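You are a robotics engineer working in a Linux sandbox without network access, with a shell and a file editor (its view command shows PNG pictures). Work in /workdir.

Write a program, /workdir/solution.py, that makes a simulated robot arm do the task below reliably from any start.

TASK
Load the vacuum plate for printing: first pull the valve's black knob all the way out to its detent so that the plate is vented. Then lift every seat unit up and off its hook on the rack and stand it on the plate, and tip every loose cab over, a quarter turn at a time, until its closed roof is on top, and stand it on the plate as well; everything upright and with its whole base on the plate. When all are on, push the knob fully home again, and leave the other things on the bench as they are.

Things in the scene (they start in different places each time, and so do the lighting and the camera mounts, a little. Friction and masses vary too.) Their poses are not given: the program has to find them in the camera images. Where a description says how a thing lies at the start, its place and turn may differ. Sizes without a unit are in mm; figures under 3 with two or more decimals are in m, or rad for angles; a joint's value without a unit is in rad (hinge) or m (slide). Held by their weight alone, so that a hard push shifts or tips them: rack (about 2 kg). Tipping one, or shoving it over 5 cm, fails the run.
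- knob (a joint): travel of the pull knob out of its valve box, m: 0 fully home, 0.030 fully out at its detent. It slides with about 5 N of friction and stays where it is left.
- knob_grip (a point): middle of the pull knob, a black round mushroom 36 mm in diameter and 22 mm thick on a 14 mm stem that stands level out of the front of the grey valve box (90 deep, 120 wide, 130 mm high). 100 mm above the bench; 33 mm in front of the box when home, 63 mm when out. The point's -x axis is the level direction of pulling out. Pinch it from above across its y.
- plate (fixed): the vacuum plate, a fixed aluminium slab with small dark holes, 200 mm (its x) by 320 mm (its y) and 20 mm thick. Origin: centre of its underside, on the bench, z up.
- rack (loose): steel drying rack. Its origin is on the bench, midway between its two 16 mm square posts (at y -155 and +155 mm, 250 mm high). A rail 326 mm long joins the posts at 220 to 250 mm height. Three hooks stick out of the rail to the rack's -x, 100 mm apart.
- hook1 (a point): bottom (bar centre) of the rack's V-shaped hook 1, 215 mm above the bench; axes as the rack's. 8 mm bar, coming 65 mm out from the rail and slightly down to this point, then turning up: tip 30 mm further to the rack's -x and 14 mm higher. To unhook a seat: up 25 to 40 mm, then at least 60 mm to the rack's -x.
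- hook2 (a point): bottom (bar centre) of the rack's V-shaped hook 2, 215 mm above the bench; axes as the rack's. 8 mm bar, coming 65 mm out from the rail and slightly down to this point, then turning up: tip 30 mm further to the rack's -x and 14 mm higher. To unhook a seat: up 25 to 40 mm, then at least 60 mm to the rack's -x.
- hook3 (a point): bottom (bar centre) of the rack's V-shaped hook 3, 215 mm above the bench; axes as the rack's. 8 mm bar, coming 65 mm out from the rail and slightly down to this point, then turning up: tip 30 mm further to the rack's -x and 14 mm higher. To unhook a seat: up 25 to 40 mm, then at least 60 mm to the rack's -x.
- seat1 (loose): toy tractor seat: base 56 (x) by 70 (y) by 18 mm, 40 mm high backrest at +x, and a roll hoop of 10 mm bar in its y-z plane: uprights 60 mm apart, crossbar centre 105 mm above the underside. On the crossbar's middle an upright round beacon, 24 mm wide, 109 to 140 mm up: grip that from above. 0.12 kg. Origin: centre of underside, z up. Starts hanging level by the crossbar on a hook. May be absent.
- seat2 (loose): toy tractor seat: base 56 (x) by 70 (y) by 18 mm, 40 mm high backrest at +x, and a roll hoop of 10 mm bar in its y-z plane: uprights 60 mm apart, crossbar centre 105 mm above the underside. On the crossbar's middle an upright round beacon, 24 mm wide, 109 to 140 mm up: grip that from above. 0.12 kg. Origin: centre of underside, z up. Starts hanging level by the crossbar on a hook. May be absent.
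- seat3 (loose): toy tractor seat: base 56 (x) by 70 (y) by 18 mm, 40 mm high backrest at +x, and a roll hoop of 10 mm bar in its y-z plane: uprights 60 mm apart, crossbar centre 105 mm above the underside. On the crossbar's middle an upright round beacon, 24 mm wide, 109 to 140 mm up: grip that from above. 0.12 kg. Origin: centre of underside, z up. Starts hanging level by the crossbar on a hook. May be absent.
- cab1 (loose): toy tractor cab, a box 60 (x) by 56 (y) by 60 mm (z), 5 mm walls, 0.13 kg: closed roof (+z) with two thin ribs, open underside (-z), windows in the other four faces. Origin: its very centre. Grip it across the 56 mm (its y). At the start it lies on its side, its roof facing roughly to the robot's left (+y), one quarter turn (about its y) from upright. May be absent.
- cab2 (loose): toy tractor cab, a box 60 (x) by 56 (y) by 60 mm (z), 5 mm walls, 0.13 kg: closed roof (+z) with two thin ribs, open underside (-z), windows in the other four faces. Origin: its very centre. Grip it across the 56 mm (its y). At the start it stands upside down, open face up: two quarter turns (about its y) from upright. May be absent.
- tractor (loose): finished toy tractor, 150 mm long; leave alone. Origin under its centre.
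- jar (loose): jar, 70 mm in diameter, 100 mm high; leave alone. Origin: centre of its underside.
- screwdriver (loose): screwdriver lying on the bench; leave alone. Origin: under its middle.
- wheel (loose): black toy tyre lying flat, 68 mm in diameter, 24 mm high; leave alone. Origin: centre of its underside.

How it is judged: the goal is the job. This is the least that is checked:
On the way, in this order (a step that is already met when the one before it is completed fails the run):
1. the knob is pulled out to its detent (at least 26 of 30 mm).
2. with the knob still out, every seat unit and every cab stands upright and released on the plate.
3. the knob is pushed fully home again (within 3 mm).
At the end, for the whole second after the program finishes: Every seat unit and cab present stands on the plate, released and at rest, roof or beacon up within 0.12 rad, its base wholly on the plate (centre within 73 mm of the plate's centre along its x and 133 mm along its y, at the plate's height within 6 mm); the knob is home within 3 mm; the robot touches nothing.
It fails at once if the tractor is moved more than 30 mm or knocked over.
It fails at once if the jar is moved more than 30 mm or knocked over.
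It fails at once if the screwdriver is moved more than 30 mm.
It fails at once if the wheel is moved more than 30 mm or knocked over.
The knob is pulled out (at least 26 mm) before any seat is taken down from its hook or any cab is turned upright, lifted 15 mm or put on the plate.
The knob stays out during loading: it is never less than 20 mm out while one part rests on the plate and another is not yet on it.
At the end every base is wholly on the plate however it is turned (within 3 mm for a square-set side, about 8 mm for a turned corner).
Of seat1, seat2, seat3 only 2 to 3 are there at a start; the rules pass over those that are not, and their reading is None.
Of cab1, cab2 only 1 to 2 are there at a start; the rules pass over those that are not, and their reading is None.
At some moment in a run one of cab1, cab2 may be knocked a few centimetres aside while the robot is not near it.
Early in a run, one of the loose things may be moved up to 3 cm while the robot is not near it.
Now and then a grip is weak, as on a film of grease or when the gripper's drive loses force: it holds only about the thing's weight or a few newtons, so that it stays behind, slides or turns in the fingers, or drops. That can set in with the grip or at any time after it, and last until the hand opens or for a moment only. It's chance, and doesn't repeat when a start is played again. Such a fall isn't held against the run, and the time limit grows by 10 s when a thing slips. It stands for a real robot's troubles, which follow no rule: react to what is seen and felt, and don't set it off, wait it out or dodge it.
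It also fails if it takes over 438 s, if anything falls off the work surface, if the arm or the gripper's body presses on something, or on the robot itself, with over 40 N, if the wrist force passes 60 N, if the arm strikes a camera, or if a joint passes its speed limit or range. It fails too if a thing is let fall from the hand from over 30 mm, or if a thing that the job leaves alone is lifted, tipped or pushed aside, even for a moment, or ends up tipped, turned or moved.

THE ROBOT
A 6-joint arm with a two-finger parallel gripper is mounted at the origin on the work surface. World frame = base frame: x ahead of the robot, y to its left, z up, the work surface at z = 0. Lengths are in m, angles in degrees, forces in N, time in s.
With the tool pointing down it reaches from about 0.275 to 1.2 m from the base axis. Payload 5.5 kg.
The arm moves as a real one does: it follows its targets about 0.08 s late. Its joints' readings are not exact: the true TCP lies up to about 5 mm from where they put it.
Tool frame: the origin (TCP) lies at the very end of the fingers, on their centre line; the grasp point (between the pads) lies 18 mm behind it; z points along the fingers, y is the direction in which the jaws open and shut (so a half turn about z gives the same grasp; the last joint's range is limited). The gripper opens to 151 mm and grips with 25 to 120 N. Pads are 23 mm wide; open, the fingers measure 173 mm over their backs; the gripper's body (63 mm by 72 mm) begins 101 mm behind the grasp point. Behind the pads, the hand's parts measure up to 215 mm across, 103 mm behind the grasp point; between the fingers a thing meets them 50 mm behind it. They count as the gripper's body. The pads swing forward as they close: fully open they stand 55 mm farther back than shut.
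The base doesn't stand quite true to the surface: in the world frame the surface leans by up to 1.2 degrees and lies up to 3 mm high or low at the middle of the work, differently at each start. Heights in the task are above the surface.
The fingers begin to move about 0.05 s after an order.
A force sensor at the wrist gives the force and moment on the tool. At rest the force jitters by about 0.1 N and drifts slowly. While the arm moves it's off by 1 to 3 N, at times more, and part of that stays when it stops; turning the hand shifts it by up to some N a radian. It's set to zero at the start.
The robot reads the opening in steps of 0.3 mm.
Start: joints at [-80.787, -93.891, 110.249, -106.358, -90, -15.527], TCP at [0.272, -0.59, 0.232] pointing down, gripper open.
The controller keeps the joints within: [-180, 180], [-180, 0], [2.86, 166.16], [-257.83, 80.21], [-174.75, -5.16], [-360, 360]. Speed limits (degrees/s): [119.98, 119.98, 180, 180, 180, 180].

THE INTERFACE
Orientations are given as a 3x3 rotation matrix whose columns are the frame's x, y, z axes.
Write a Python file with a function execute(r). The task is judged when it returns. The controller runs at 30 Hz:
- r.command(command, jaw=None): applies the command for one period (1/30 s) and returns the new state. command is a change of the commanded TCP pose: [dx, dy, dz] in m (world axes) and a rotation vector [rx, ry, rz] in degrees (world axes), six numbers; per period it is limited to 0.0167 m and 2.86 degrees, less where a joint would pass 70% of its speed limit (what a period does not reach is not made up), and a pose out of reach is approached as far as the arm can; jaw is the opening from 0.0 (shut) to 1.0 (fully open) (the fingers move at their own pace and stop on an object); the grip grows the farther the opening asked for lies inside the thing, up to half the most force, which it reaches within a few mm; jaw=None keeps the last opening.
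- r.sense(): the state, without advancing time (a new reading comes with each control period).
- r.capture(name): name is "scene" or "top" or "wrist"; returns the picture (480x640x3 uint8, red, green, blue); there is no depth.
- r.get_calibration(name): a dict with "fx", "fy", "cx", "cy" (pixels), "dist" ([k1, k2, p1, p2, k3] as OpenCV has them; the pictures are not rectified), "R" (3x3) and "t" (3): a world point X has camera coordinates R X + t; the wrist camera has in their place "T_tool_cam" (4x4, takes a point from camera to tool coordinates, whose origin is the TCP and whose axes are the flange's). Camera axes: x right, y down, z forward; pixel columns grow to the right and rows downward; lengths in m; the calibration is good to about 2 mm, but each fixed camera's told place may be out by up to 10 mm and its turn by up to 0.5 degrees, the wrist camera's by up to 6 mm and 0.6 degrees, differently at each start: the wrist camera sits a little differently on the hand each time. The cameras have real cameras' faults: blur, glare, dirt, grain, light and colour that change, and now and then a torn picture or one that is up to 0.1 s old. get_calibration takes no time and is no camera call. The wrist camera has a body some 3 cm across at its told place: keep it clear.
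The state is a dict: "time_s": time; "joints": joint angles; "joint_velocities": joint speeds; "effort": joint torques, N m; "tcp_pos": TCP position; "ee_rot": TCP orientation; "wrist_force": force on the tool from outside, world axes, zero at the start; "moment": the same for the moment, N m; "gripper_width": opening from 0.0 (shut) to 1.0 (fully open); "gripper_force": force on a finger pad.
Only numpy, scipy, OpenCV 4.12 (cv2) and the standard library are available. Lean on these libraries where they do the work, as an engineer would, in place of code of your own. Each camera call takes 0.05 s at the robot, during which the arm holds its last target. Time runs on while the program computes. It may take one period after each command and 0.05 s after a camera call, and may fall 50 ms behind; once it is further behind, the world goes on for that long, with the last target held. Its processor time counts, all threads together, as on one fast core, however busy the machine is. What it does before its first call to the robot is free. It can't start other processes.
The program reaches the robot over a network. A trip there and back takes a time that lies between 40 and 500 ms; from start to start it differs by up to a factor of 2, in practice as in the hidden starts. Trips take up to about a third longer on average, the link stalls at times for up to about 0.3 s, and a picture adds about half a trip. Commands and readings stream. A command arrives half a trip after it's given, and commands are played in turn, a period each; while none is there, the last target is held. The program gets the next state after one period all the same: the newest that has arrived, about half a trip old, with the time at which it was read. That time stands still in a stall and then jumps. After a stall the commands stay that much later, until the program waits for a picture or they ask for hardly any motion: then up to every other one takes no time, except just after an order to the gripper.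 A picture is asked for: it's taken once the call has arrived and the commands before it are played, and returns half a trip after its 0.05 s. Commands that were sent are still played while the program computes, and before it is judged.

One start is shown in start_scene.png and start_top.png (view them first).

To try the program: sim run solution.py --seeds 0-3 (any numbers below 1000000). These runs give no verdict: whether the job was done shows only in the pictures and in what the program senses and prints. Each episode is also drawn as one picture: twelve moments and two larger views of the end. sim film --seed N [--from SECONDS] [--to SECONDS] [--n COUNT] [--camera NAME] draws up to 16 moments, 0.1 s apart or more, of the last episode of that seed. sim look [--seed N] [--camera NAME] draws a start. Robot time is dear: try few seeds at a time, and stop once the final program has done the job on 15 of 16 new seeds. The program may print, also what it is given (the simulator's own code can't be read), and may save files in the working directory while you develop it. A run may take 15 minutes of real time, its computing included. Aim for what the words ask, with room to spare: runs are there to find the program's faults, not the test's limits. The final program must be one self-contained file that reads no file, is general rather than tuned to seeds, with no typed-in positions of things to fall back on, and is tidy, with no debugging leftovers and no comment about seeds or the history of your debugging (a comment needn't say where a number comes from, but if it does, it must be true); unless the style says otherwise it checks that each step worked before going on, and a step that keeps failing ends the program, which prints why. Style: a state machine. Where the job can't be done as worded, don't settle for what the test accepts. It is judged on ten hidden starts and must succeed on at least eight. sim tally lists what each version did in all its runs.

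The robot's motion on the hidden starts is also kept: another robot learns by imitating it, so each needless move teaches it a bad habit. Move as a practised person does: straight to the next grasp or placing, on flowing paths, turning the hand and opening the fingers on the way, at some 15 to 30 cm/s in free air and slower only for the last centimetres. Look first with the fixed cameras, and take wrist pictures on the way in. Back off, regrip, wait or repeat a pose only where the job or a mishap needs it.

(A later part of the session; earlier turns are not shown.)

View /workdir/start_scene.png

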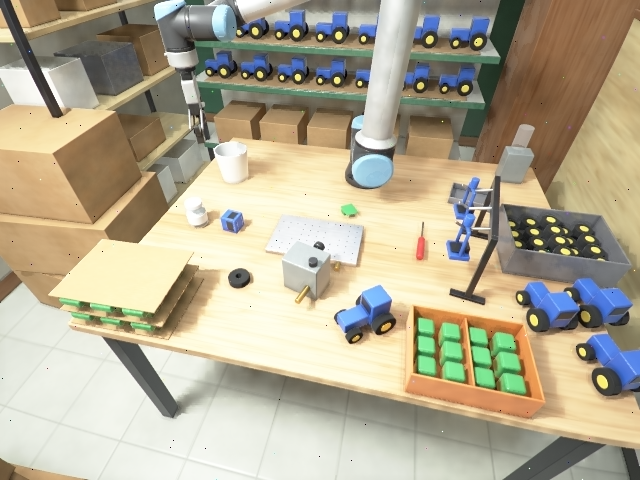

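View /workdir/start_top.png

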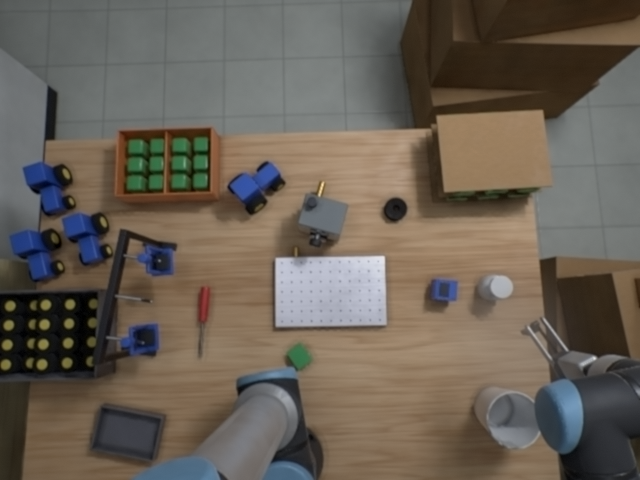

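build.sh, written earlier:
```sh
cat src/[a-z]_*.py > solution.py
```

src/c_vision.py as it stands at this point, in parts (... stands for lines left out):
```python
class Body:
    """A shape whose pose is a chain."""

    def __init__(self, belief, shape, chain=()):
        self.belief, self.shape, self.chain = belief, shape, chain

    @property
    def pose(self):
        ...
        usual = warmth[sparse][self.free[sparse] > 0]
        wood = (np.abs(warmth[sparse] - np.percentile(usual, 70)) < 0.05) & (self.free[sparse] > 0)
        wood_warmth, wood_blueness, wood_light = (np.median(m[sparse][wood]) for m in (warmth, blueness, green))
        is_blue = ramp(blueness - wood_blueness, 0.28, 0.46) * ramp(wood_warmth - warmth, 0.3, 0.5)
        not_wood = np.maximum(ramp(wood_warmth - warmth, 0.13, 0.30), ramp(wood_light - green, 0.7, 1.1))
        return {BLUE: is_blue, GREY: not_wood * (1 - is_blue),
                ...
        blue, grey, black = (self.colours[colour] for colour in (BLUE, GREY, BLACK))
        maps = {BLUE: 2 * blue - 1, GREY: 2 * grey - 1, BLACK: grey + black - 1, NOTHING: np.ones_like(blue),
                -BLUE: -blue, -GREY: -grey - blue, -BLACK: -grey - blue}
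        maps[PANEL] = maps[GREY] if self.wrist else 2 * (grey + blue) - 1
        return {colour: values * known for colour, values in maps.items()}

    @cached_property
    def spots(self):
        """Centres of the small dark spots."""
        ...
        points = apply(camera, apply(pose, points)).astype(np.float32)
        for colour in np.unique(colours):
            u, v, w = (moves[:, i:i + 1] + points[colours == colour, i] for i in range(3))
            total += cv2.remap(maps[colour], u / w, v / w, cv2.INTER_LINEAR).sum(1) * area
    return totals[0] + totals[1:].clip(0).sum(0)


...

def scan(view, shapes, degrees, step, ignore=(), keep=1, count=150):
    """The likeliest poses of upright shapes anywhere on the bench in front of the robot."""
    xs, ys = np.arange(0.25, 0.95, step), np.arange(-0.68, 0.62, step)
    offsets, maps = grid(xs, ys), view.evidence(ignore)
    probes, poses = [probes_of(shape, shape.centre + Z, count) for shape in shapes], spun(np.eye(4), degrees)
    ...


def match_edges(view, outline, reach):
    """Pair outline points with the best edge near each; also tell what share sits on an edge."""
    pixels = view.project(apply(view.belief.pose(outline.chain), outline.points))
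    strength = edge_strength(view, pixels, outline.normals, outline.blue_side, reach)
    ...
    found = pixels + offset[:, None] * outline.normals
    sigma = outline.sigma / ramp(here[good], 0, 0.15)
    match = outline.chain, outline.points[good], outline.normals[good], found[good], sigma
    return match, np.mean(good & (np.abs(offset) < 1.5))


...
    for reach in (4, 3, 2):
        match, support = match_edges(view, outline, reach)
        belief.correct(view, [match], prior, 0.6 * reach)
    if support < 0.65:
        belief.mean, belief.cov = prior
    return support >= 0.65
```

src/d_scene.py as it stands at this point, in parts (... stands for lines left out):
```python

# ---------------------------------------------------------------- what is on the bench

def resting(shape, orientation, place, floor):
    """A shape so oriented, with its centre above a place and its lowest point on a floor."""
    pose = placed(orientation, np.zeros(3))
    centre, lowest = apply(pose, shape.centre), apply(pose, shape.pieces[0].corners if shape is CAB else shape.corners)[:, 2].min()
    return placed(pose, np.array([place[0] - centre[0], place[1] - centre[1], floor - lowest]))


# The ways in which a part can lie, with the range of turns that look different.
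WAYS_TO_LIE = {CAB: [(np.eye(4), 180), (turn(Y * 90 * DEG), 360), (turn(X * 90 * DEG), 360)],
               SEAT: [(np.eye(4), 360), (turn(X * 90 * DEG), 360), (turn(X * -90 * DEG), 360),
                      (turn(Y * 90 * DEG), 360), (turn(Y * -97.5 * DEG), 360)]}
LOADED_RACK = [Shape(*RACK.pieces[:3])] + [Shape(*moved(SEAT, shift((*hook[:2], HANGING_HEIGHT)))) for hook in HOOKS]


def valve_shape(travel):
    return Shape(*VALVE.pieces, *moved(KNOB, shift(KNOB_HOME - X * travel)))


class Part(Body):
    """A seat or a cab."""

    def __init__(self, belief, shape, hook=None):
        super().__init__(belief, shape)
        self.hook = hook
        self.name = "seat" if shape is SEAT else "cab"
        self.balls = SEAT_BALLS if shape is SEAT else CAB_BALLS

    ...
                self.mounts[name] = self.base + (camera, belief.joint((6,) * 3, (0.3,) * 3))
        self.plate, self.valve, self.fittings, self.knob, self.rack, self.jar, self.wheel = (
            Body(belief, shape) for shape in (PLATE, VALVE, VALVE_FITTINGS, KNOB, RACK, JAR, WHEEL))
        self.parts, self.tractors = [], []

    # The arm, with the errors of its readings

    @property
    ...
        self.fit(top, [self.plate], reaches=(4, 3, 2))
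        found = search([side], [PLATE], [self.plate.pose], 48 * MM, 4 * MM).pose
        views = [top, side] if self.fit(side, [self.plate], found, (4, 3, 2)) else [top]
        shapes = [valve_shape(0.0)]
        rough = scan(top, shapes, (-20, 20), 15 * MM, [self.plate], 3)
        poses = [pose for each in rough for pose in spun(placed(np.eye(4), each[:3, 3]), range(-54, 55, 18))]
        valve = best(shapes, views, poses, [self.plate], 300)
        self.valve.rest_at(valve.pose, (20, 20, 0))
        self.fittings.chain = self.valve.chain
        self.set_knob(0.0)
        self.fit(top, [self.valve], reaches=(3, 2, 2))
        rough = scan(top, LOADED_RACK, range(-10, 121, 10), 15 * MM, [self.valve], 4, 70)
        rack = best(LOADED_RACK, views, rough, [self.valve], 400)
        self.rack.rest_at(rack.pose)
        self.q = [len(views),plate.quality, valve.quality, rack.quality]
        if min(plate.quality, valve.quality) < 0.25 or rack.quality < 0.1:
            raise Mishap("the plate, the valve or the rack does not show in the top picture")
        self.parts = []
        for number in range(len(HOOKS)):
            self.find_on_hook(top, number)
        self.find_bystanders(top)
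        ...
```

```bash
cd /workdir; cat > ed.py <<'E'
def sub(f,a,b):
    f='src/'+f;s=open(f).read();assert a in s,a;open(f,'w').write(s.replace(a,b))
def between(f,a,b,new):
    f='src/'+f;s=open(f).read();i=s.index(a);j=s.index(b,i) if b else len(s);open(f,'w').write(s[:i]+new+s[j:])
A,B,V,D,P,M,J='a_geometry.py b_shapes.py c_vision.py d_scene.py e_plan.py f_arm.py g_job.py'.split()
E
python3 - <<'E'
from ed import *
sub(V,"ramp(blueness - wood_blueness, 0.28, 0.46)","ramp(blueness - wood_blueness / 2, 0.19, 0.35)")
sub(V,"        maps[PANEL] = maps[GREY] if self.wrist else 2 * (grey + blue) - 1\n","""        maps[PANEL] = maps[GREY]
        if not self.wrist:  # from afar the colours of a small part run together
            maps[BLUE] = maps[PANEL] = 2 * blue + 0.7 * grey - 1
""")
sub(V,"""            total += cv2.remap(maps[colour], u / w, v / w, cv2.INTER_LINEAR).sum(1) * area
""","""            weight = max(1, (colours > 0).sum() / u.shape[1]) if colour in (-GREY, -BLACK) else 1
            total += cv2.remap(maps[colour], u / w, v / w, cv2.INTER_LINEAR).sum(1) * area * weight
""")
sub(V,"    return match, np.mean(good & (np.abs(offset) < 1.5))","    return match, np.mean(good * np.exp(-(offset / 2) ** 2))")
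sub(V,"also tell what share sits on an edge","also tell how well they agree, 0 to 1")
sub(V,"support < 0.65","support < 0.6");sub(V,"support >= 0.65","support >= 0.6")
sub(V,"np.arange(0.25, 0.95, step), np.arange(-0.68, 0.62, step)","np.arange(0.25, 0.88, step), np.arange(-0.68, 0.58, step)")
sub(V,"""    def __init__(self, belief, shape, chain=()):
        self.belief, self.shape, self.chain = belief, shape, chain
""","""    def __init__(self, belief, shape, chain=()):
        self.belief, self.shape, self.chain = belief, shape, chain
""")
between(D,"def resting(","LOADED_RACK",'''def resting(shape, orientation, place, floor):
    """A shape so oriented, with its centre above a place and its lowest point on a floor."""
    pose = placed(orientation, np.zeros(3))
    centre, lowest = apply(pose, shape.centre), apply(pose, shape.corners)[:, 2].min()
    return placed(pose, np.array([place[0] - centre[0], place[1] - centre[1], floor - lowest]))


SEAT_LIES = [turn(rotvec * DEG) for rotvec in (X * 0, X * 90, X * -90, Y * 90, Y * -97)]
CAB_SYMMETRIES = [tip @ turn(Z * spin * DEG) for spin in (0, 90) for tip in (
    turn(rotvec * DEG) for rotvec in (Y * 0, Y * 90, Y * -90, Y * 180, X * 90, X * -90))]
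''')
between(D,"def valve_shape","class Part",'''CLOSED_VALVE = Shape(*VALVE.pieces, *moved(KNOB, shift(KNOB_HOME)))


def is_hollow(view, pose):
    """Whether the top face of a cab is darker just inside its rim, all the way round."""
    top = np.sign(pose[2, 2]) * CAB_HALF[2] * Z
    ratios = []
    for out, along in ((X, Y), (-X, Y), (Y, X), (-Y, X)):
        edge = top + out * CAB_HALF + np.outer(np.linspace(-15, 15, 7), along) * MM
        rim, inside = (view.project(apply(pose, edge - out * inset * MM)) for inset in (2.5, 9))
        bright = sample(view.image[..., 1], np.array([rim, inside])) + 1
        ratios += list((bright[1] / bright[0])[view.is_free(rim) & view.is_free(inside)])
    return np.median(ratios) < 0.8 if len(ratios) > 6 else pose[2, 2] < 0


''')
sub(D,"shapes = [valve_shape(0.0)]","shapes = [CLOSED_VALVE]")
sub(D,"""        self.hook = hook
""","""        self.hook, self.loaded = hook, False
""")
between(D,"        self.q = [len",None,'''        if min(plate.quality, valve.quality) < 0.2 or rack.score < 0:
            raise Mishap("the plate, the valve or the rack does not show in the top picture")
        self.parts = []
        for number in range(len(HOOKS)):
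            self.find_on_hook(top, number)
        self.find_cabs(top)
        self.find_bystanders(top)
        counts = Counter(part.name for part in self.parts)
        if counts["seat"] < 1 or counts["cab"] < 1:
            raise Mishap(f"only {counts['seat']} seats and {counts['cab']} cabs show")

    def find_bystanders(self, top):
        """Find the wheel and the jar; once they are known, follow them if they are moved."""
        known = [self.plate, self.valve, self.knob, self.rack, *self.tractors, *self.parts]
        for body in (self.wheel, self.jar):
            pose = body.pose if body.chain else scan(top, [body.shape], [0], 10 * MM, known)[0]
            find = search([top], [body.shape], [pose], 45 * MM, 3 * MM, known)
            if not body.chain or (find.quality > 0.2 and find.seen > 0.7):
                body.chain = (find.pose,)
            known.append(body)

    def find_cabs(self, top):
        """Small unexplained blue patches on the bench are cabs; larger ones are tractors."""
        finds = []
        for blob in self.blue_blobs(top, self.parts + self.tractors):
            centre, size, angle = cv2.minAreaRect(top.at_height(blob, 50 * MM)[:, :2].astype(np.float32))
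            if norm(centre) < 0.27 or min(size) < 0.04:
                continue
            if max(size) > 0.11:
                x, y = (np.array(size) / 2 + 0.015) / MM
                shape = Shape(block((-x, x), (-y, y), (0, 110), BLUE))
                self.tractors.append(Body(self.belief, shape, (shift((*centre, 0)) @ turn(Z * angle * DEG),)))
            elif centre[1] < self.plate.pose[1, 3]:
                finds.append(self.guess_cab(top, centre))
        for find in sorted(finds, key=lambda find: -find.quality):
            if find.quality > 0.3 and find.seen > 0.8 and sum(part.shape is CAB for part in self.parts) < 2:
                self.parts.append(Part(self.belief, CAB).rest_at(find.pose))

    @staticmethod
    def guess_cab(top, centre):
        """A cab that lies on its side shows a window, which is less blue than its frame."""
        roof_to_the_left = turn(Z * np.pi / 2) @ turn(Y * np.pi / 2)
        poses = spun(resting(CAB, roof_to_the_left, centre, 0), range(-42, 43, 6))
        find = search([top], [CAB], poses, 9 * MM, 3 * MM, count=400)
        middle, frame = (sample(top.image, top.project(apply(find.pose, points * MM))[None])[0].mean(0) + 1
                         for points in (np.array(list(product([-30], (-8, 0, 8), (0, 6, 12)))),
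                                        np.array(list(product([-30], (-12, 0, 12), (-19, -15))))))
        if middle[2] / middle[1] > 0.87 * frame[2] / frame[1]:
            return find._replace(pose=find.pose @ turn(Y * np.pi / 2))
        return find

    def others(self, part):
        """What may be mistaken for a part, or hide it."""
        return [body for body in (self.valve, self.knob, *self.tractors, *self.parts) if body is not part]

    def follow_cab(self, view, cab):
        """Look for a loose cab around its last place, in case it was knocked aside."""
        others = self.others(cab)
        find = search([view], [CAB], spun(cab.pose, range(-45, 45, 15)), 66 * MM, 6 * MM, others, 200)
        find = search([view], [CAB], spun(find.pose, range(-10, 11, 5)), 6 * MM, 2 * MM, others, 400)
        if find.quality < 0.3 or find.seen < 0.5:
            return False
        cab.rest_at(find.pose)
        return True

    def follow_rack(self, view):
        """Look for the rack around its last place, then bring the hooks in sight up to date."""
        hung = [part for part in self.parts if part.hook is not None]
        shapes = LOADED_RACK[:1] + [LOADED_RACK[1 + seat.hook] for seat in hung]
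        ignore = [part for part in self.parts if part not in hung]
        find = search([view], shapes, spun(self.rack.pose, range(-9, 10, 3)), 42 * MM, 6 * MM, ignore, 250)
        find = search([view], shapes, spun(find.pose, range(-2, 3)), 6 * MM, 2 * MM, ignore, 600)
        if find.seen < 0.35 or find.quality < 0.1:
            return []
        for seat in hung:
            seat.hang_at(find.pose @ inv(self.rack.pose) @ seat.pose)
        self.rack.chain = (find.pose,)
        seats = [self.find_on_hook(view, number) for number in range(len(HOOKS))]
        return [seat for seat in seats if seat]

    def find_on_hook(self, view, number):
        """The seat on a hook, if the picture shows one; it joins the parts if it is new."""
        pose = self.rack.pose @ shift((*HOOKS[number][:2], HANGING_HEIGHT))
        seat = next((part for part in self.parts if part.hook == number), None)
        if not view.is_free(view.project(apply(pose, SEAT.centre[None])))[0]:
            return None
        ignore = [part for part in self.parts if part.hook is None]
        find = search([view], [SEAT], spun(pose, range(-24, 25, 6)), 10 * MM, 2.5 * MM, ignore)
        self.q.append(find.quality)
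        if find.seen < 0.6 or find.quality < (0.25 if view.wrist else 0.0):
            return None
        if seat is None:
            if sum(part.shape is SEAT for part in self.parts) == len(HOOKS):
                return None
            seat = Part(self.belief, SEAT, number)
            self.parts.append(seat)
        return seat.hang_at(find.pose)

    def set_knob(self, travel):
        self.knob.chain = self.valve.chain + (shift(KNOB_HOME - X * travel), self.belief.joint((1.5, 0.3, 0.3)))

    @property
    def knob_travel(self):
        return KNOB_HOME[0] - (inv(self.valve.pose) @ self.knob.pose)[0, 3]

    def measure_knob(self, view):
        """Read the knob's travel from a wrist picture; tell if that worked."""
        travels = np.arange(0, KNOB_TRAVEL + MM, MM)
        agreement = []
        for travel in travels:
            self.knob.chain = self.valve.chain + (shift(KNOB_HOME - X * travel),)
            outline = outline_of(view, self.knob, [self.valve])
            pixels = view.project(apply(self.knob.pose, outline.points))
            strength = edge_strength(view, pixels, outline.normals, outline.blue_side, 1) if len(pixels) else [[0]]
            agreement.append(np.sqrt(np.max(strength, 1)).mean())
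        self.set_knob(travels[np.argmax(agreement)])
        return self.fit(view, [self.knob], reaches=(4, 3, 2), least=0.4)

    def floor_under(self, point):
        local = apply(inv(self.plate.pose), point)
        return PLATE_TOP if (np.abs(local[:2]) < PLATE_HALF).all() else 0.0

    def stands_on_plate(self, part):
        base = apply(inv(self.plate.pose) @ part.pose, part.shape.pieces[0].corners)
        return part.upright and (np.abs(base[:, :2]) < PLATE_HALF - 3 * MM).all()

    def settle(self, view, part, pose):
        """Fit a part to a wrist picture, from a rough pose in which it rests; tell if it fits."""
        centre = apply(pose, part.shape.centre)
        part.rest_at(resting(part.shape, pose, centre, self.floor_under(centre)), (6, 6, 0.5))
        return self.fit(view, [part])

    def identify_cab(self, view, cab):
        """Work out which way round a cab lies, and exactly where, from a wrist picture."""
        expected, others = cab.pose, self.others(cab)
        floor = self.floor_under(cab.centre)
        finds = [search([view], [CAB], [resting(CAB, expected @ symmetry, cab.centre, floor)],
                        4 * MM, 2 * MM, others, 900) for symmetry in CAB_SYMMETRIES]
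        top_score = max(find.score for find in finds)
        prior, results = (self.belief.mean, self.belief.cov), []
        for number, find in enumerate(finds):
            if find.score > top_score - 0.12 * abs(top_score):
                self.settle(view, cab, find.pose)
                if abs(cab.pose[2, 2]) < 0.5 or is_hollow(view, cab.pose) == (cab.pose[2, 2] < 0):
                    results.append((self.support[0] + 0.3 * find.quality + 0.04 * (number == 0), number, cab.pose))
                self.belief.mean, self.belief.cov = prior
        self.q = [(n, round(m, 2)) for m, n, _ in results]
        return self.settle(view, cab, max(results)[2] if results else expected) and bool(results)

    def search_for(self, view, part):
        """Look all over a picture for a part that has fallen; tell if it was found."""
        others, finds = self.others(part), []
        spots = [view.at_height(blob, 30 * MM) for blob in self.blue_blobs(view, others)]
        spots = [(points.min(0) + points.max(0)) / 2 for points in spots if 25 * MM < np.ptp(points, axis=0).max() < 0.2]
        lies = SEAT_LIES if part.shape is SEAT else [np.eye(4), turn(Y * np.pi / 2)]
        for spot in sorted(spots, key=lambda spot: norm((spot - part.centre)[:2]))[:2]:
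            for lie in lies:
                pose = resting(part.shape, lie, spot, self.floor_under(spot))
                poses = spun(pose, range(0, 360, 15), spot)
                find = search([view], [part.shape], poses, 42 * MM, 6 * MM, others, 300)
                poses = spun(find.pose, range(-9, 10, 3), apply(find.pose, part.shape.centre))
                finds.append(search([view], [part.shape], poses, 6 * MM, 2 * MM, others, 900))
        finds = [find for find in finds if find.quality > 0.2 and find.seen > 0.4]
        if finds:
            part.hook = None
            part.rest_at(max(finds, key=lambda find: find.score).pose)
        return bool(finds)
''')
sub(D,"self.parts, self.tractors = [], []\n","self.parts, self.tractors = [], []\n        self.q = []\n")
sub(D,"        self.rack.rest_at(rack.pose)\n","        self.rack.chain = (rack.pose,)\n        self.q = [len(views), plate.quality, valve.quality, rack.quality]\n")
sub(D,"        self.parts = []\n        for number","        self.parts, self.tractors, self.jar.chain, self.wheel.chain = [], [], (), ()\n        for number")
sub(D,"        self.valve.rest_at(valve.pose, (20, 20, 0))","        self.valve.rest_at(valve.pose, (20, 20, 0), (0, 0, 8))")
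E
cat > src/e_plan.py <<'E'


# ---------------------------------------------------------------- planning

PERIOD = 1 / 30
FAST, NEAR, CLOSE = 0.28, 0.16, 0.07  # m/s in free air, near things, over the last centimetres
TURN_SPEED = 72 * DEG
SMOOTHING = np.hanning(15)[1:-1] / np.hanning(15).sum()
LEAST_ROOM, EASY_ROOM = 5 * MM, 22 * MM
JAW_ROOM, HOVER, UNHOOK_UP, UNHOOK_OUT = 20 * MM, 24 * MM, 30 * MM, 76 * MM

# A grasp: the TCP's pose, the width gripped, the turn that the part gets, and a cost in seconds.
Grasp = namedtuple("Grasp", "pose width tip cost")
# A transfer: a grasp and the pose in which the part is set down.
Transfer = namedtuple("Transfer", "grasp goal cost")


def backed(pose, distance):
    return pose @ shift(-Z * distance)


def raised(pose, height):
    return shift(Z * height) @ pose


def travel_time(start, end):
    distance = norm(end[..., :3, 3] - start[..., :3, 3], axis=-1)
    return np.hypot(distance / FAST, angle_between(start, end) / TURN_SPEED)


def squeeze_cost(room):
    """Seconds that it is worth spending to avoid so little room."""
    return np.where(room < LEAST_ROOM, np.inf, 4 * (1 - np.minimum(room / EASY_ROOM, 1)) ** 2)


def leaning(point, side, lean, depth):
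    """The two hand poses, camera under or over, that lean to a side and reach past a point."""
    return [hand_pose(point, heading(s * side), s * lean * DEG) @ shift(Z * depth) for s in (1, -1)]


def cab_grasps(cab):
    pose, still = cab.pose, np.eye(4)
    roof = pose[:3, 2]
    for axis, sign in product(range(3), (1, -1)):
        side = sign * pose[:3, axis]
        if abs(side[2]) > 0.5:
            continue
        width = 2 * np.abs(np.cross(side, Z) @ pose[:3, :3]) @ CAB_HALF
        cost = 0 if width < 58 * MM else 8
        if roof[2] < -0.5 or side @ roof > 0.5:
            tip = turn(np.cross(side, Z) * np.pi / 2)
            for lean in (45, 35, 55, 25):
                for hand in leaning(cab.centre, side, lean, 14 * MM):
                    yield Grasp(hand, width, tip, cost + abs(lean - 45) / 25)
        if abs(side @ roof) > 0.5 or abs(roof[2]) > 0.5:
            for lean in (0, 25):
                for hand in leaning(cab.centre, side, lean, 14 * MM)[:2 if lean else 1]:
                    yield Grasp(hand, width, still, cost + lean / 25 + (0 if cab.upright else 12))


def seat_grasps(seat):
    pose = seat.pose
    axis = pose[:3, 2]
    if axis[2] > 0.7:
        for spin in (0, 180, 30, -30, 150, -150, 90, -90):
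            hand = hand_pose(apply(pose, Z * 115 * MM), heading(pose[:3, 0]) + spin * DEG)
            yield Grasp(hand, BEACON_WIDTH, np.eye(4), 2 * abs(np.sin(spin * DEG)))
        return
    side = axis * (1, 1, 0) / norm(axis[:2])
    tip = turn(np.cross(side, Z) * np.arccos(axis[2]))
    beacon = apply(pose, Z * 128 * MM)
    depth = np.clip(beacon[2] - apply(pose, SEAT.corners)[:, 2].min() - 14 * MM, 0, 8 * MM)
    for lean in (55, 45, 65, 35):
        for hand in leaning(beacon, side, lean, depth):
            yield Grasp(hand, BEACON_WIDTH, tip, abs(lean - 55) / 25)


class Planner:
    """Chooses grasps, places and paths that leave room all round the arm."""

    def __init__(self, scene):
        self.scene = scene
        self.bare_bench = None  # the top view that tells where the bench is free

    def room_for(self, centres, radii, bodies):
        """Least gap between each row of balls and some bodies."""
        points, sizes = centres.reshape(-1, 3), np.broadcast_to(radii, centres.shape[:2]).ravel()
        gaps = np.full(len(points), 2 * EASY_ROOM)
        for body in bodies:
            local, shape = apply(inv(body.pose), points), body.shape
            near = norm(local - np.clip(local, shape.low, shape.high), axis=1) - sizes < gaps
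            if near.any():
                doubt = {self.scene.plate: -8, self.scene.jar: 6, self.scene.wheel: 6}.get(body, 0) * MM
                gaps[near] = np.minimum(gaps[near], shape.distance(local[near]) - sizes[near] - doubt)
        return np.minimum(gaps, points[:, 2] - sizes + 8 * MM).reshape(centres.shape[:2]).min(1)

    def room_at(self, readings, opening, skip=None, load=None):
        """Least gap around the arm, and a load given as balls in the tool frame, at each pose."""
        frames = self.scene.frames(readings)
        hand = hand_balls(opening) if load is None else np.vstack([hand_balls(opening), load])
        cover = {**ARM_BALLS, 5: hand}
        centres = {i: b[:, :3] @ frames[i][:, :3, :3].transpose(0, 2, 1) + frames[i][:, None, :3, 3]
                   for i, b in cover.items()}
        bodies = [body for body in self.scene.bodies if body is not skip]
        room = self.room_for(np.hstack([centres[i] for i in (2, 3, 4, 5)]),
                             np.concatenate([cover[i][:, 3] for i in (2, 3, 4, 5)]), bodies)
        for a, b, large in ((1, 3, 0), (1, 4, 0), (1, 5, 0.025), (2, 5, 0.025)):
            some = cover[b][:, 3] > large
            gaps = norm(centres[a][:, :, None] - centres[b][:, None, some], axis=3)
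            room = np.minimum(room, (gaps - cover[a][:, 3:] - cover[b][some, 3]).min((1, 2)))
        return room

    def room_along(self, poses, backs, opening, skip):
        """Least gap on the straight way in to each of some hand poses; -1 if out of reach."""
        readings, usable = self.scene.readings_for(np.vstack([backed(poses, back) for back in backs]))
        room = np.full(len(usable), -1.0)
        if usable.any():
            room[usable] = self.room_at(readings[usable], opening, skip)
        return room.reshape(len(backs), -1).min(0)

    def reserved(self, part):
        """Space that later moves need: over the knob, and in front of the hanging seats."""
        scene = self.scene
        spaces = [Body(scene.belief, KNOB_SPACE, scene.valve.chain)]
        for seat in scene.parts:
            if seat.hook is not None and seat is not part:
                spaces.append(Body(scene.belief, UNHOOK_SPACE, (scene.rack.pose, shift(HOOKS[seat.hook]))))
        return spaces

    def goals(self, part, tip):
        """Poses in which a part can be set down after a turn, and the cost of each."""
        scene, shape = self.scene, part.shape
        turned = tip @ part.pose
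        if turned[2, 2] > 0.7:
            spots = grid(np.arange(-60, 61, 12) * MM, np.arange(-120, 121, 12) * MM, PLATE_TOP - shape.low[2])
            spins = np.arange(0, 360, 15) * DEG
            local = np.array([turn(Z * spin) for spin in spins])[:, None].repeat(len(spots), 1)
            local[..., :3, 3] = spots
            local = local.reshape(-1, 4, 4)
            extent = np.abs(local[:, :2, :3]) @ (shape.high * (1, 1, 0)) + np.abs(local[:, :2, 3])
            local = local[(extent < PLATE_HALF - 10 * MM).all(1)]
            own_end = local[:, 1, 3] * (1 if shape is SEAT else -1)
            costs = 14 * (0.12 - own_end) + 20 * (0.06 - np.abs(local[:, 0, 3]))
            costs += 1.2 * np.abs(local[:, 0, 0] * local[:, 1, 0]) ** 0.5
            poses = scene.plate.pose @ local
        else:
            here = resting(shape, turned, part.centre, 0)
            spots = part.centre * (1, 1, 0) + around(0.18, 0.03)
            footprints = spots[:, None] + around(0.06, 0.02)
            top = self.bare_bench
            clutter = sample(top.colours[GREY] + 1 - top.free, top.project(footprints))
            own_place = norm(footprints - part.centre * (1, 1, 0), axis=2) < 0.065
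            spots = spots[((clutter < 0.8) | own_place).mean(1) > 0.9]
            spots = [spot for spot in spots if scene.floor_under(spot) == 0 and spot[0] < 0.75 and spot[1] > -0.58]
            poses = np.array([placed(pose, spot + Z * here[2, 3])
                              for pose in spun(here, range(0, 360, 15)) for spot in spots]).reshape(-1, 4, 4)
            costs = np.zeros(len(poses))
        return poses, costs

    def choose(self, part, hand, keep=None):
        """The cheapest way to take a part from where the hand is and set it down."""
        scene = self.scene
        grasps = list(seat_grasps(part) if part.shape is SEAT else cab_grasps(part))
        poses = np.array([grasp.pose for grasp in grasps])
        room = self.room_along(poses, (0, 0.03, 0.06, 0.11), grasps[0].width + JAW_ROOM, part)
        costs = np.array([grasp.cost for grasp in grasps]) + squeeze_cost(room) + 1.5 * travel_time(hand, poses)
        if part.hook is not None:
            costs = np.where(np.isfinite(costs), costs, 50 + np.array([grasp.cost for grasp in grasps]))
        obstacles = [body for body in scene.bodies if body is not part] + self.reserved(part)
        best, found = Transfer(None, None, np.inf), {}
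        for index in np.argsort(costs):
            grasp = grasps[index]
            if costs[index] >= best.cost - 1.5:
                break
            key = grasp.tip.round(3).tobytes()
            if key not in found:
                goals, extra = self.goals(part, grasp.tip)
                on_plate = len(goals) and goals[0, 2, 2] > 0.7
                centres = part.balls[:, :3] @ goals[:, :3, :3].transpose(0, 2, 1) + goals[:, None, :3, 3]
                bodies = [body for body in obstacles if not (on_plate and body is scene.plate)]
                room = self.room_for(centres + Z * 20 * MM * (not on_plate) * 0, part.balls[:, 3], bodies)
                found[key] = goals, extra + squeeze_cost(room)
            best = self.best_goal(part, grasp, costs[index], *found[key], best)
        if best.grasp is None:
            raise Mishap(f"there is no room to take the {part.name} and set it down")
        return best

    def best_goal(self, part, grasp, cost, goals, extra, best):
        """Try goals from the cheapest on, until none can beat the best transfer so far."""
        hands = goals @ inv(part.pose) @ grasp.pose
        costs = cost + extra + travel_time(grasp.pose, hands)
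        costs[~self.scene.readings_for(hands)[1]] = np.inf
        order = np.argsort(costs)
        for batch in np.array_split(order, max(1, len(order) // 40)):
            batch = batch[costs[batch] < best.cost - 0.3]
            if not len(batch):
                break
            room = self.room_along(hands[batch], (0, 0.06), grasp.width + JAW_ROOM, part)
            if goals[0, 2, 2] < 0.7:  # it has to be tipped once more from there
                roofs, centres = goals[batch, :3, 2], goals[batch, :3, 3]
                again = [leaning(c, roof if abs(roof[2]) < 0.5 else h[:3, 0], 40, 14 * MM)[int(h[:3, 0] @ roof < 0)]
                         for c, roof, h in zip(centres, roofs, hands[batch])]
                room = np.minimum(room, self.room_along(np.array(again), (0,), grasp.width + JAW_ROOM, part))
            totals = costs[batch] + squeeze_cost(room)
            if totals.min() < best.cost:
                best = Transfer(grasp, goals[batch[totals.argmin()]], totals.min())
        return best

    def trajectory(self, readings, waypoints):
        """Joint readings, one a period, that flow through (pose, speed) waypoints; None if out of reach."""
        poses, times = [self.scene.frames(readings)[5]], []
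        for pose, speed in waypoints:
            start = poses[-1]
            distance, angle = norm(pose[:3, 3] - start[:3, 3]), angle_between(start, pose)
            count = int(max(distance / (8 * MM), angle / (3 * DEG))) + 1
            shares = np.arange(1, count + 1) / count
            leg = np.tile(pose, (count, 1, 1))
            leg[:, :3, :3] = Slerp((0, 1), Rotation.from_matrix([start[:3, :3], pose[:3, :3]]))(shares).as_matrix()
            leg[:, :3, 3] = start[:3, 3] + np.outer(shares, pose[:3, 3] - start[:3, 3])
            poses += list(leg)
            times += [max(distance / speed, angle / TURN_SPEED, 1e-4) / count] * count
        path, usable = self.scene.readings_for(np.array(poses[1:]))
        path = np.unwrap(np.vstack([readings, path]), axis=0)
        if not usable.all() or np.abs(path[:, 5]).max() > JOINT_HIGH[5]:
            return None
        clock = np.r_[0, np.cumsum(np.maximum(times, (np.abs(np.diff(path, axis=0)) / JOINT_SPEED).max(1)))]
        half = len(SMOOTHING) // 2
        ticks = np.arange(1 - half, np.ceil(clock[-1] / PERIOD) + half + 1) * PERIOD
        steps = np.column_stack([np.interp(ticks, clock, joint) for joint in path.T])
        return convolve1d(steps, SMOOTHING, axis=0, mode="nearest")

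    def route(self, readings, leave, arrive, opening, skip=None, load=None):
        """A trajectory through two lists of waypoints, arching between them as much as is needed."""
        start, end = leave[-1][0] if leave else self.scene.frames(readings)[5], arrive[0][0]
        blend = Slerp((0, 1), Rotation.from_matrix([start[:3, :3], end[:3, :3]]))

        def via(share, spin, height):
            pose = shift(start[:3, 3] + share * (end[:3, 3] - start[:3, 3]))
            pose[:3, :3], pose[2, 3] = blend(spin).as_matrix(), height
            return pose, FAST

        top = max(start[2, 3], end[2, 3])
        shapes = [((0.5, 0.5),), ((0.25, 0.25), (0.75, 0.75)), ((0, 0), (0.75, 0.75)), ((0.25, 0.25), (1, 1)),
                  ((0, 0), (1, 1)), ((0.1, 0.5), (0.9, 0.5)), ((0, 1), (1, 1)), ((0, 0), (1, 0))]
        arches = [[]] + [[via(*each, top + lift) for each in shape]
                         for lift in (0, 0.025, 0.05, 0.09, 0.14, 0.2) for shape in shapes]
        ends = self.room_at(self.scene.readings_for(np.array([start, end]))[0], opening, skip, load)
        wanted = min(EASY_ROOM, ends.min() - 2 * MM)
        best = -np.inf, None
        for arch in arches:
            first = self.scene.readings_for(start[None])[0][0]
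            middle = self.trajectory(first, arch + [(end, FAST)])
            if middle is None:
                continue
            room = self.room_at(middle[3:-3:2], opening, skip, load).min()
            if room > best[0] + 2 * MM or room >= wanted:
                steps = self.trajectory(readings, leave + arch + arrive)
                best = (room, steps) if steps is not None else best
            if best[0] >= wanted:
                break
        if best[0] < min(wanted, LEAST_ROOM):
            raise Mishap("there is no free path for the arm")
        return best[1]
E
cat >> src/b_shapes.py <<'E'

# Space that the hand needs over the knob, and that a seat needs in front of its hook.
KNOB_SPACE = Shape(block((-125, -55), (-62, 62), (105, 300), GREY))
UNHOOK_SPACE = Shape(block((-108, 0), (-40, 40), (-70, 60), GREY))
E
cat > src/f_arm.py <<'E'


# ---------------------------------------------------------------- moving

SQUEEZE = 1.5 * MM  # how far inside a thing the jaws are asked to close
LEAD = 0.8 * MM     # how far the target may run ahead of the last reading when a contact is near
BUMP = 18.0         # N; more than this in free air is a collision


class Arm:
    """Streams commands, keeping track of the commanded pose as joint readings."""

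    def __init__(self, r, scene):
        self.r, self.scene, self.state = r, scene, r.sense()
        self.readings = self.measured
        self.opening = self.width
        self.holding = None  # the width of the thing in the jaws

    @property
    def measured(self):
        return np.array(self.state["joints"]) * DEG

    @property
    def width(self):
        return self.state["gripper_width"] * FULL_OPENING

    @property
    def force(self):
        return np.array(self.state["wrist_force"])

    @property
    def pose(self):
        return self.scene.frames(self.readings)[5]

    @property
    def grip_lost(self):
        return self.holding is not None and self.width < self.holding - 0.7 * MM and self.state["gripper_force"] < 1

    def step(self, readings=None):
        readings = self.readings if readings is None else readings
        old, new = forward(np.array([self.readings, readings]))[5]
        rotvec = Rotation.from_matrix(new[:3, :3] @ old[:3, :3].T).as_rotvec(degrees=True)
        self.state = self.r.command(np.r_[new[:3, 3] - old[:3, 3], rotvec], self.opening / FULL_OPENING)
        self.readings = readings

    def step_to(self, pose):
        readings = self.scene.readings_for(pose[None])[0][0]
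        self.step(np.unwrap([self.readings, readings], axis=0)[1])

    def hold(self, periods):
        for _ in range(periods):
            self.step()

    def follow(self, steps, opening=None):
        """Play a trajectory, setting the jaws on the way; brake on a bump or a lost grip."""
        rest = self.force
        for i, readings in enumerate(steps):
            if opening is not None and i >= 0.4 * len(steps) * (opening < self.opening or len(steps) > 45):
                self.opening = opening
            self.step(readings)
            if norm(self.force - rest) > BUMP:
                for readings in steps[max(i - 24, 0):i][::-1]:
                    self.step(readings)
                raise Mishap("the hand bumped into something")
            if self.grip_lost:
                for share in np.cumsum(np.linspace(0.85, 0.1, 6)):
                    self.step(np.array([np.interp(i + share, np.arange(len(steps)), joint) for joint in steps.T]))
                raise Mishap("the part slipped out of the fingers")

    def look(self, name):
        """Let the arm come to rest and take a picture."""
        self.hold(5 if name == "wrist" and norm(self.measured - self.readings) > 0.01 * DEG else 0)
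        for _ in range(3):
            image = self.r.capture(name)
            self.state = self.r.sense()
            if name != "wrist" or np.abs(self.state["joint_velocities"]).max() < 0.6:
                break
        if name == "wrist" and norm(self.measured - self.readings) > 0.2 * DEG:
            self.readings = self.measured
        return self.scene.view(name, image, self.measured, self.width)

    def give_way(self, pose, rest, axes):
        """A pose moved a little with the outside force along some axes, to relieve it."""
        push = axes @ (self.force - rest)
        push -= np.clip(push, -2, 2)
        return shift(np.clip(push * 0.05 * MM, -3 * MM, 3 * MM) @ axes * PERIOD) @ pose

    def grip(self, width, squeeze=SQUEEZE, fixed=False):
        """Close on a thing. On a fixed one close gently, and let the hand centre itself."""
        pose, rest = self.pose, None
        steady = 0
        for _ in range(150):
            before = self.width
            if fixed and self.opening <= width + 3 * MM:
                rest = self.force if rest is None else rest
                pose = self.give_way(pose, rest, pose[:3, 1:2].T)
                closing = 0.3 * MM * (norm(self.force - rest) < 10)
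            else:
                closing = 4 * MM if self.opening > width + 7 * MM else 1 * MM
            self.opening = max(self.opening - closing, width - squeeze)
            self.step_to(pose)
            self.log.append((self.opening, self.width, self.state["gripper_force"], *self.force))
            closed = self.opening == width - squeeze and self.width < width + 6 * MM
            steady = steady + 1 if closed and abs(self.width - before) < 0.1 * MM else 0
            if steady >= 3 and self.state["gripper_force"] > 4:
                self.holding = self.width
                return
            if steady >= 20:
                break
        raise Mishap("the fingers got no firm grip")

    def release(self, opening):
        self.holding, self.opening = None, opening
        self.hold(7)

    def feel(self, direction, free, limit, force, speed, yielding=False):
        """Move straight until something resists with some force; return how far, or None.

        No stop is expected over the free distance. Beyond it the target stays within LEAD of the
        last reading, which bounds the force however late the readings come.
        """
        start, rest = self.pose, self.force
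        origin, sideways = start[:3, 3], np.linalg.svd([direction])[2][1:]
        asked = pace = 0.0
        for _ in range(600):
            reached = (self.scene.frames(self.measured)[5][:3, 3] - origin) @ direction
            resistance = (rest - self.force) @ direction
            self.log.append((asked, reached, resistance, *self.force, self.width, self.state["gripper_force"]))
            if resistance > force + (0 if reached > free - 3 * MM else 5):
                self.step_to(shift(direction * (reached - 0.1 * MM)) @ start)
                return reached
            if reached > limit - 0.2 * MM or self.grip_lost:
                break
            pace = min(pace + 0.3 * PERIOD, speed, 3 * MM + 5 * max(free - asked, 0))
            asked = max(asked, min(asked + pace * PERIOD, max(reached, free) + LEAD, limit))
            if yielding:
                start = self.give_way(start, rest, sideways)
            self.step_to(shift(direction * asked) @ start)
        return None
E
sed -i 's/        self.holding = None  # the width/        self.log = []\n&/' src/f_arm.py
cat > src/g_job.py <<'E'


# ---------------------------------------------------------------- the job

class Job:
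    """The state machine. Each state is a method that returns the next state, or raises Mishap.

    survey -> find_knob -> work_knob (pull) -> choose -> aim -> pick -> carry -> set_down -> check
    -> choose ... -> inspect -> find_knob -> work_knob (push) -> withdraw
    """

    MISHAPS_ALLOWED = 4

    def __init__(self, r):
        self.scene = Scene(r)
        self.arm, self.planner = Arm(r, self.scene), Planner(self.scene)
        self.knob_goal = KNOB_TRAVEL
        self.part = self.transfer = self.in_hand = None
        self.way_out = []  # waypoints that take the fingers clear of what they stand around

    def run(self):
        after_mishap = {self.survey: self.survey, self.find_knob: self.find_knob, self.work_knob: self.find_knob,
                        self.choose: self.choose, self.aim: self.recover, self.pick: self.aim,
                        self.carry: self.recover, self.set_down: self.recover, self.check: self.recover,
                        self.recover: self.recover, self.inspect: self.inspect, self.withdraw: self.withdraw}
        state, mishaps = self.survey, Counter()
        while state:
            try:
                state = self.enter(state)
            except Mishap as mishap:
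                print(f"{self.arm.state['time_s']:.1f} s, {state.__name__}: {mishap}")
                mishaps[state, self.part] += 1
                if mishaps[state, self.part] > self.MISHAPS_ALLOWED:
                    print(f"Stopping: {state.__name__} keeps failing.")
                    return
                state = after_mishap[state]
        print(f"Done after {self.arm.state['time_s']:.1f} s: {len(self.scene.parts)} parts stand on the plate.")

    def enter(self, state):
        return state()

    def move(self, waypoints, opening=None, skip=None, load=None):
        arm = self.arm
        steps = self.planner.route(arm.readings, self.way_out, waypoints, opening or arm.opening, skip, load)
        self.way_out = []
        arm.follow(steps, opening)

    def move_straight(self, waypoints, opening=None):
        steps = self.planner.trajectory(self.arm.readings, waypoints)
        if steps is None:
            raise Mishap("the pose is out of reach")
        self.way_out = []
        self.arm.follow(steps, opening)

    def let_go(self, width, clear):
        self.arm.release(width + JAW_ROOM)
        self.way_out = [(backed(self.arm.pose, clear), NEAR)]

    def calibrate(self, view):
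        return calibrate_on_fingers(view, self.scene.tool_chain(self.arm.measured), self.arm.width)

    # States

    def survey(self):
        top, side, wrist = (self.arm.look(name) for name in ("top", "scene", "wrist"))
        self.calibrate(wrist)
        self.scene.survey(top, side)
        self.planner.bare_bench = top
        return self.find_knob

    def knob_grasp(self):
        knob = self.scene.knob.pose
        return hand_pose(knob[:3, 3] - Z * 14 * MM, heading(knob[:3, 0]))

    def find_knob(self):
        scene = self.scene
        self.move([(self.knob_grasp() @ shift((-0.01, 0, -0.1)), FAST)], KNOB_WIDTH + JAW_ROOM + 4 * MM)
        view = self.arm.look("wrist")
        found = None
        if self.knob_goal:
            self.calibrate(view)
            found = search([view], [VALVE], spun(scene.valve.pose, range(-15, 16, 3)), 32 * MM, 4 * MM).pose
            found = search([view], [VALVE], spun(found, range(-2, 3)), 4 * MM, MM, count=1500).pose
        if not (scene.fit(view, [scene.valve], found, (8, 5, 3, 2), 0.4) and scene.measure_knob(view)):
            raise Mishap("the valve and its knob do not show in the wrist picture")
        return self.work_knob

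    def work_knob(self):
        """Pinch the knob and slide it until its end stop is felt."""
        scene, arm = self.scene, self.arm
        grasp, stroke = self.knob_grasp(), abs(self.knob_goal - np.clip(scene.knob_travel, 0, KNOB_TRAVEL))
        self.move_straight([(backed(grasp, 45 * MM), NEAR), (grasp, CLOSE * 1.4)])
        try:
            arm.grip(KNOB_WIDTH, fixed=True)
            direction = scene.valve.pose[:3, 0] * (-1 if self.knob_goal else 1)
            moved_by = arm.feel(direction, stroke - 2.5 * MM, stroke + 6 * MM, 14, 0.045, yielding=True)
        finally:
            self.let_go(KNOB_WIDTH, 55 * MM)
        if moved_by is None or moved_by < stroke - 2.5 * MM:
            raise Mishap("the knob's end stop was not felt")
        scene.set_knob(self.knob_goal)
        return self.choose if self.knob_goal else self.withdraw

    def choose(self):
        """Seats first, then cabs; on turning to either, look whether anything has been moved."""
        scene = self.scene
        waiting = [part for part in scene.parts if not part.loaded]
        if not waiting:
            return self.inspect
        waiting = [part for part in waiting if part.shape is SEAT] or waiting
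        if self.part is None or self.part.shape is not waiting[0].shape:
            top = self.arm.look("top")
            if waiting[0].shape is SEAT:
                scene.follow_rack(top)
            else:
                for cab in waiting:
                    scene.follow_cab(top, cab)
                scene.find_bystanders(top)
        plate = scene.plate.centre
        self.part = min(waiting, key=lambda part: norm((part.centre - plate)[:2]))
        return self.aim

    def aim(self):
        """Come in along the planned grasp and fit the part to a wrist picture on the way."""
        scene, part = self.scene, self.part
        grasp = self.planner.choose(part, self.arm.pose).grasp
        distance = 0.08 if part.hook is not None else 0.11
        self.move([(backed(grasp.pose, distance), FAST)], grasp.width + JAW_ROOM)
        view = self.arm.look("wrist")
        if part.hook is not None:
            seen = part in scene.follow_rack(view) and scene.fit(view, [part])
        elif part.shape is CAB:
            seen = scene.follow_cab(view, part) and scene.identify_cab(view, part)
        else:
            seen = scene.search_for(view, part) and scene.settle(view, part, part.pose)
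        if not seen:
            raise Mishap(f"the {part.name} is not where it was expected")
        return self.pick

    def pick(self):
        arm, part = self.arm, self.part
        self.transfer = self.planner.choose(part, arm.pose)
        grasp = self.transfer.grasp
        opening, offset = grasp.width + JAW_ROOM, inv(arm.pose) @ grasp.pose
        if self.way_out and offset[1, 1] > np.cos(6 * DEG) and norm(offset[:3, 3]) < 35 * MM:
            self.move_straight([(grasp.pose, CLOSE)], opening)  # swivel about the part
        else:
            self.move([(backed(grasp.pose, 50 * MM), FAST if self.way_out else NEAR), (grasp.pose, 1.4 * CLOSE)],
                      opening, None if self.way_out else part)
        try:
            arm.grip(grasp.width, SQUEEZE if part.upright or part.shape is CAB else 4 * SQUEEZE)
        except Mishap:
            self.let_go(grasp.width, 60 * MM)
            raise
        self.in_hand = inv(grasp.pose) @ part.pose
        return self.carry

    def carry(self):
        """Lift the part, off its hook if it hangs, and turn it on the way to just above its place."""
        scene, arm, part = self.scene, self.arm, self.part
        self.way_out = [(raised(arm.pose, UNHOOK_UP), NEAR if part.hook is None else CLOSE)]
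        if part.hook is not None:
            self.way_out.append((shift(-UNHOOK_OUT * scene.rack.pose[:3, 0]) @ self.way_out[0][0], NEAR))
        load = np.c_[apply(self.in_hand, part.balls[:, :3]), part.balls[:, 3]]
        hover = raised(self.transfer.goal @ inv(self.in_hand), HOVER)
        try:
            self.move([(hover, FAST)], skip=part, load=load)
        finally:
            part.chain = (scene.frames(arm.measured)[5] @ self.in_hand,)
        return self.set_down

    def set_down(self):
        """Check how the part sits in the fingers, lower it until it touches, and let go."""
        scene, arm, part = self.scene, self.arm, self.part
        view = arm.look("wrist")
        if arm.grip_lost:
            raise Mishap(f"the {part.name} slipped out of the fingers")
        part.hook = None
        pivot = shift(-Z * 14 * MM)
        slip = scene.belief.joint((3, 0.3, 3), (0.5, 6, 4 if part.shape is SEAT else 0.5))
        part.chain = scene.tool_chain(arm.measured) + (pivot, slip, inv(pivot) @ self.in_hand)
        seen = scene.fit(view, [part], reaches=(10, 6, 4, 2))
        self.slip = scene.belief.mean[slip.slots]
        part.chain = (part.pose,)
        floor = scene.floor_under(part.centre)
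        gap = apply(part.pose, part.shape.corners)[:, 2].min() - floor
        free = min(gap, HOVER) - (2 * MM if seen else 14 * MM)
        lowered = arm.feel(-Z, max(free, 0), max(gap, HOVER) + 5 * MM, 4, CLOSE)
        self.lowered = (gap, lowered)
        self.let_go(self.transfer.grasp.width, 60 * MM)
        part.chain = (self.transfer.goal,)
        return self.check

    def check(self):
        """See how the part has come to rest."""
        scene, part = self.scene, self.part
        view = self.arm.look("wrist")
        if not (scene.identify_cab(view, part) if part.shape is CAB else scene.settle(view, part, part.pose)):
            raise Mishap(f"the {part.name} does not rest as it was set down")
        part.loaded = scene.stands_on_plate(part)
        return self.choose if part.loaded else self.pick

    def recover(self):
        """Find a part that is not where it should be: from above first, then by the fixed cameras."""
        scene, arm, part = self.scene, self.arm, self.part
        if arm.holding and not arm.grip_lost:
            return self.carry
        arm.holding = None
        spot = part.centre
        self.move([(hand_pose((spot[0], spot[1], 0.33), heading(arm.pose[:3, 1]) + np.pi / 2), FAST)], 0.07, part)
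        view = arm.look("wrist")
        if part.hook is not None and part in scene.follow_rack(view):
            return self.aim
        if not (scene.search_for(view, part) or any(scene.search_for(arm.look(n), part) for n in ("top", "scene"))):
            raise Mishap(f"the {part.name} is nowhere to be seen")
        return self.aim

    def inspect(self):
        self.knob_goal = 0.0
        return self.find_knob

    def withdraw(self):
        self.move_straight([(raised(self.arm.pose, 0.1), NEAR)])
        self.arm.hold(8)
        return None


def execute(r):
    Job(r).run()
E
sh build.sh; python3 t1.py 0 36 | grep -v "^  "
```

```text
ik 1.3322676295501878e-15 1.0
0 0.11 1.09 True [ 2.49 -3.21 -2.62 -0.16  2.48  2.47] [ 2.    0.81  0.59  0.24  0.7  -0.97  0.59] [0.83]
1 0.09 0.75 True [-2.19 -3.41 -2.24  1.06 -1.21 -0.26] [ 1.    0.78  0.71  0.21  0.53  0.55 -0.79] [0.81]
2 0.12 1.43 True [-1.19 -1.56 -0.68 -1.24  1.08  4.11] [ 2.    0.8   0.58  0.23 -0.99  0.4   0.63] [0.42]
3 0.10 1.16 True [-2.57  3.62 -3.97 -3.2  -1.21 -4.29] [ 2.    0.73  0.36  0.09  0.48  0.45 -0.99] [0.32]
the plate, the valve or the rack does not show in the top picture
4 0.08 0.83 True [-2.22 -4.46 -4.87  0.48 -0.88 -5.45] [ 2.    0.7   0.53 -0.21] [0.75]
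5 0.08 1.10 True [-1.22  1.19 -6.99 -2.56  0.99  4.87] [2.   0.83 0.67 0.3  0.67 0.67 0.62] [0.66]
6 0.08 0.99 True [ 0.19 -1.36 -1.66 -0.43  1.41  4.64] [ 2.    0.73  0.62  0.34  0.63  0.64 -0.79] [0.89]
7 0.09 0.97 True [-2.58 -1.98  1.07 -0.1  -0.75  3.4 ] [ 2.    0.8   0.67  0.3   0.75  0.7  -0.83] [0.82]
8 0.09 0.95 True [-3.5  -0.88 -1.24 -1.26 -1.22 -0.44] [ 2.    0.84  0.64  0.18  0.36  0.31 -0.69] [0.87]
9 0.08 0.98 True [ 0.5  -2.45 -1.87 -0.3  -0.05 -6.39] [2.   0.75 0.32 0.44 0.72 0.71 0.65] [0.52]
10 0.08 1.00 True [ 2.26 -3.44 -6.62 -1.76  3.71  3.58] [2.   0.56 0.64 0.35 0.75 0.74 0.68] [0.86]
11 0.09 1.00 True [-3.12 -4.38 -5.73  0.94 -1.65 -3.81] [2.   0.79 0.69 0.12 0.3  0.28 0.05] [0.81]
12 0.08 1.01 True [-4.19 -1.09 -1.21  1.7  -3.32 -0.92] [ 2.    0.55  0.28  0.05 -0.99 -0.04  0.08] [0.47]
13 0.07 0.90 True [ 4.01 -1.06  0.6  -0.04  2.76 -0.05] [2.   0.84 0.63 0.39 0.71 0.73 0.77] [0.86]
14 0.08 0.97 True [-2.35 -3.29 -2.97 -0.22  0.5   1.14] [ 2.    0.69  0.58  0.34  0.63  0.66 -0.7 ] [0.83]
15 0.08 1.02 True [-0.52 -0.25  0.65 -2.04  0.63 -1.17] [2.   0.79 0.62 0.46 0.67 0.71 0.73] [0.84]
16 0.08 1.04 True [-0.28 -4.17 -1.02  1.73 -0.9  -3.4 ] [ 2.    0.87  0.72  0.35  0.74 -0.99  0.5 ] [0.87]
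17 0.08 0.77 True [-0.49  1.6   2.17 -1.5  -0.66 -5.62] [ 1.    0.72  0.71  0.25 -0.98  0.56  0.56] [0.91]
18 0.11 1.42 True [-1.96 -4.57 -0.05  1.73 -0.97 -4.62] [ 2.    0.82  0.75  0.2  -0.98  0.79  0.79] [0.76]
19 0.10 1.29 True [ 1.63 -2.19 -3.47 -1.48  1.28 -5.89] [ 2.    0.77  0.68  0.32  0.71  0.7  -0.92] [0.94]
20 0.08 0.92 True [-1.03 -1.3  -0.86 -0.48 -0.36  1.65] [2.   0.77 0.42 0.5  0.76 0.82 0.8 ] [0.71]
21 0.12 1.70 True [-1.53  0.67 -0.91 -1.54 -0.65 -0.46] [2.   0.76 0.59 0.38 0.58 0.56 0.54] [0.73]
22 0.11 1.51 True [-2.17 -2.2  -5.39 -1.26  1.12  4.56] [2.   0.64 0.77 0.39 0.67 0.65 0.71] [0.83]
23 0.11 1.51 True [-1.35 -2.64  1.64  2.75 -2.31 -5.49] [2.   0.77 0.52 0.44 0.69 0.68 0.69] [0.83]
24 0.11 1.16 True [ 3.25  4.18 -3.51 -3.84  2.57  0.11] [ 2.    0.77  0.61  0.23  0.33 -0.94  0.25] [0.47]
25 0.08 0.92 True [ 0.23 -5.21 -3.07  1.58  0.03 -4.87] [2.   0.75 0.72 0.35 0.77 0.75 0.73] [0.83]
26 0.08 0.91 True [-0.09 -2.87 -9.1   1.69  0.68  0.73] [2.   0.87 0.63 0.45 0.65 0.6  0.68] [0.89]
only 0 seats and 2 cabs show
27 0.08 1.01 True [-4.83  0.07 -4.66 -2.05 -1.22  0.9 ] [ 2.    0.8   0.63  0.04 -0.79 -0.27] [0.74]
28 0.08 0.92 True [ 0.9   2.21 -4.38 -4.17  1.74 -1.72] [ 2.    0.78  0.61  0.25  0.7  -0.97  0.74] [0.91]
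29 0.08 1.06 True [-1.59 -4.61 -1.21  0.37  1.33  7.58] [ 2.    0.79  0.63  0.18 -0.96  0.22  0.41] [0.83]
30 0.07 0.90 True [-1.15 -3.05 -6.55 -0.67  1.67  1.92] [ 2.    0.84  0.66  0.38  0.73 -0.97  0.8 ] [0.88]
31 0.09 0.95 True [-5.38  0.95 -1.28 -1.11 -2.48  3.08] [2.   0.67 0.6  0.36 0.77 0.73 0.72] [0.92]
the plate, the valve or the rack does not show in the top picture
32 0.08 0.90 True [-0.25 -0.95 -0.51 -0.99 -0.06 -5.8 ] [ 2.    0.48  0.46 -0.1 ] [0.36]
the plate, the valve or the rack does not show in the top picture
33 0.11 0.86 True [-1.02  3.99 -2.48 -3.91 -0.33 -3.14] [ 2.    0.84  0.64 -0.21] [0.89]
34 0.11 1.51 True [ 0.44 -4.52 -3.03 -1.21  2.17 -0.1 ] [2.   0.82 0.61 0.37 0.67 0.64 0.71] [0.88]
35 0.12 1.44 True [-2.05 -3.3  -7.88 -0.88  0.83  4.83] [2.   0.77 0.77 0.39 0.72 0.76 0.74] [0.91]
```

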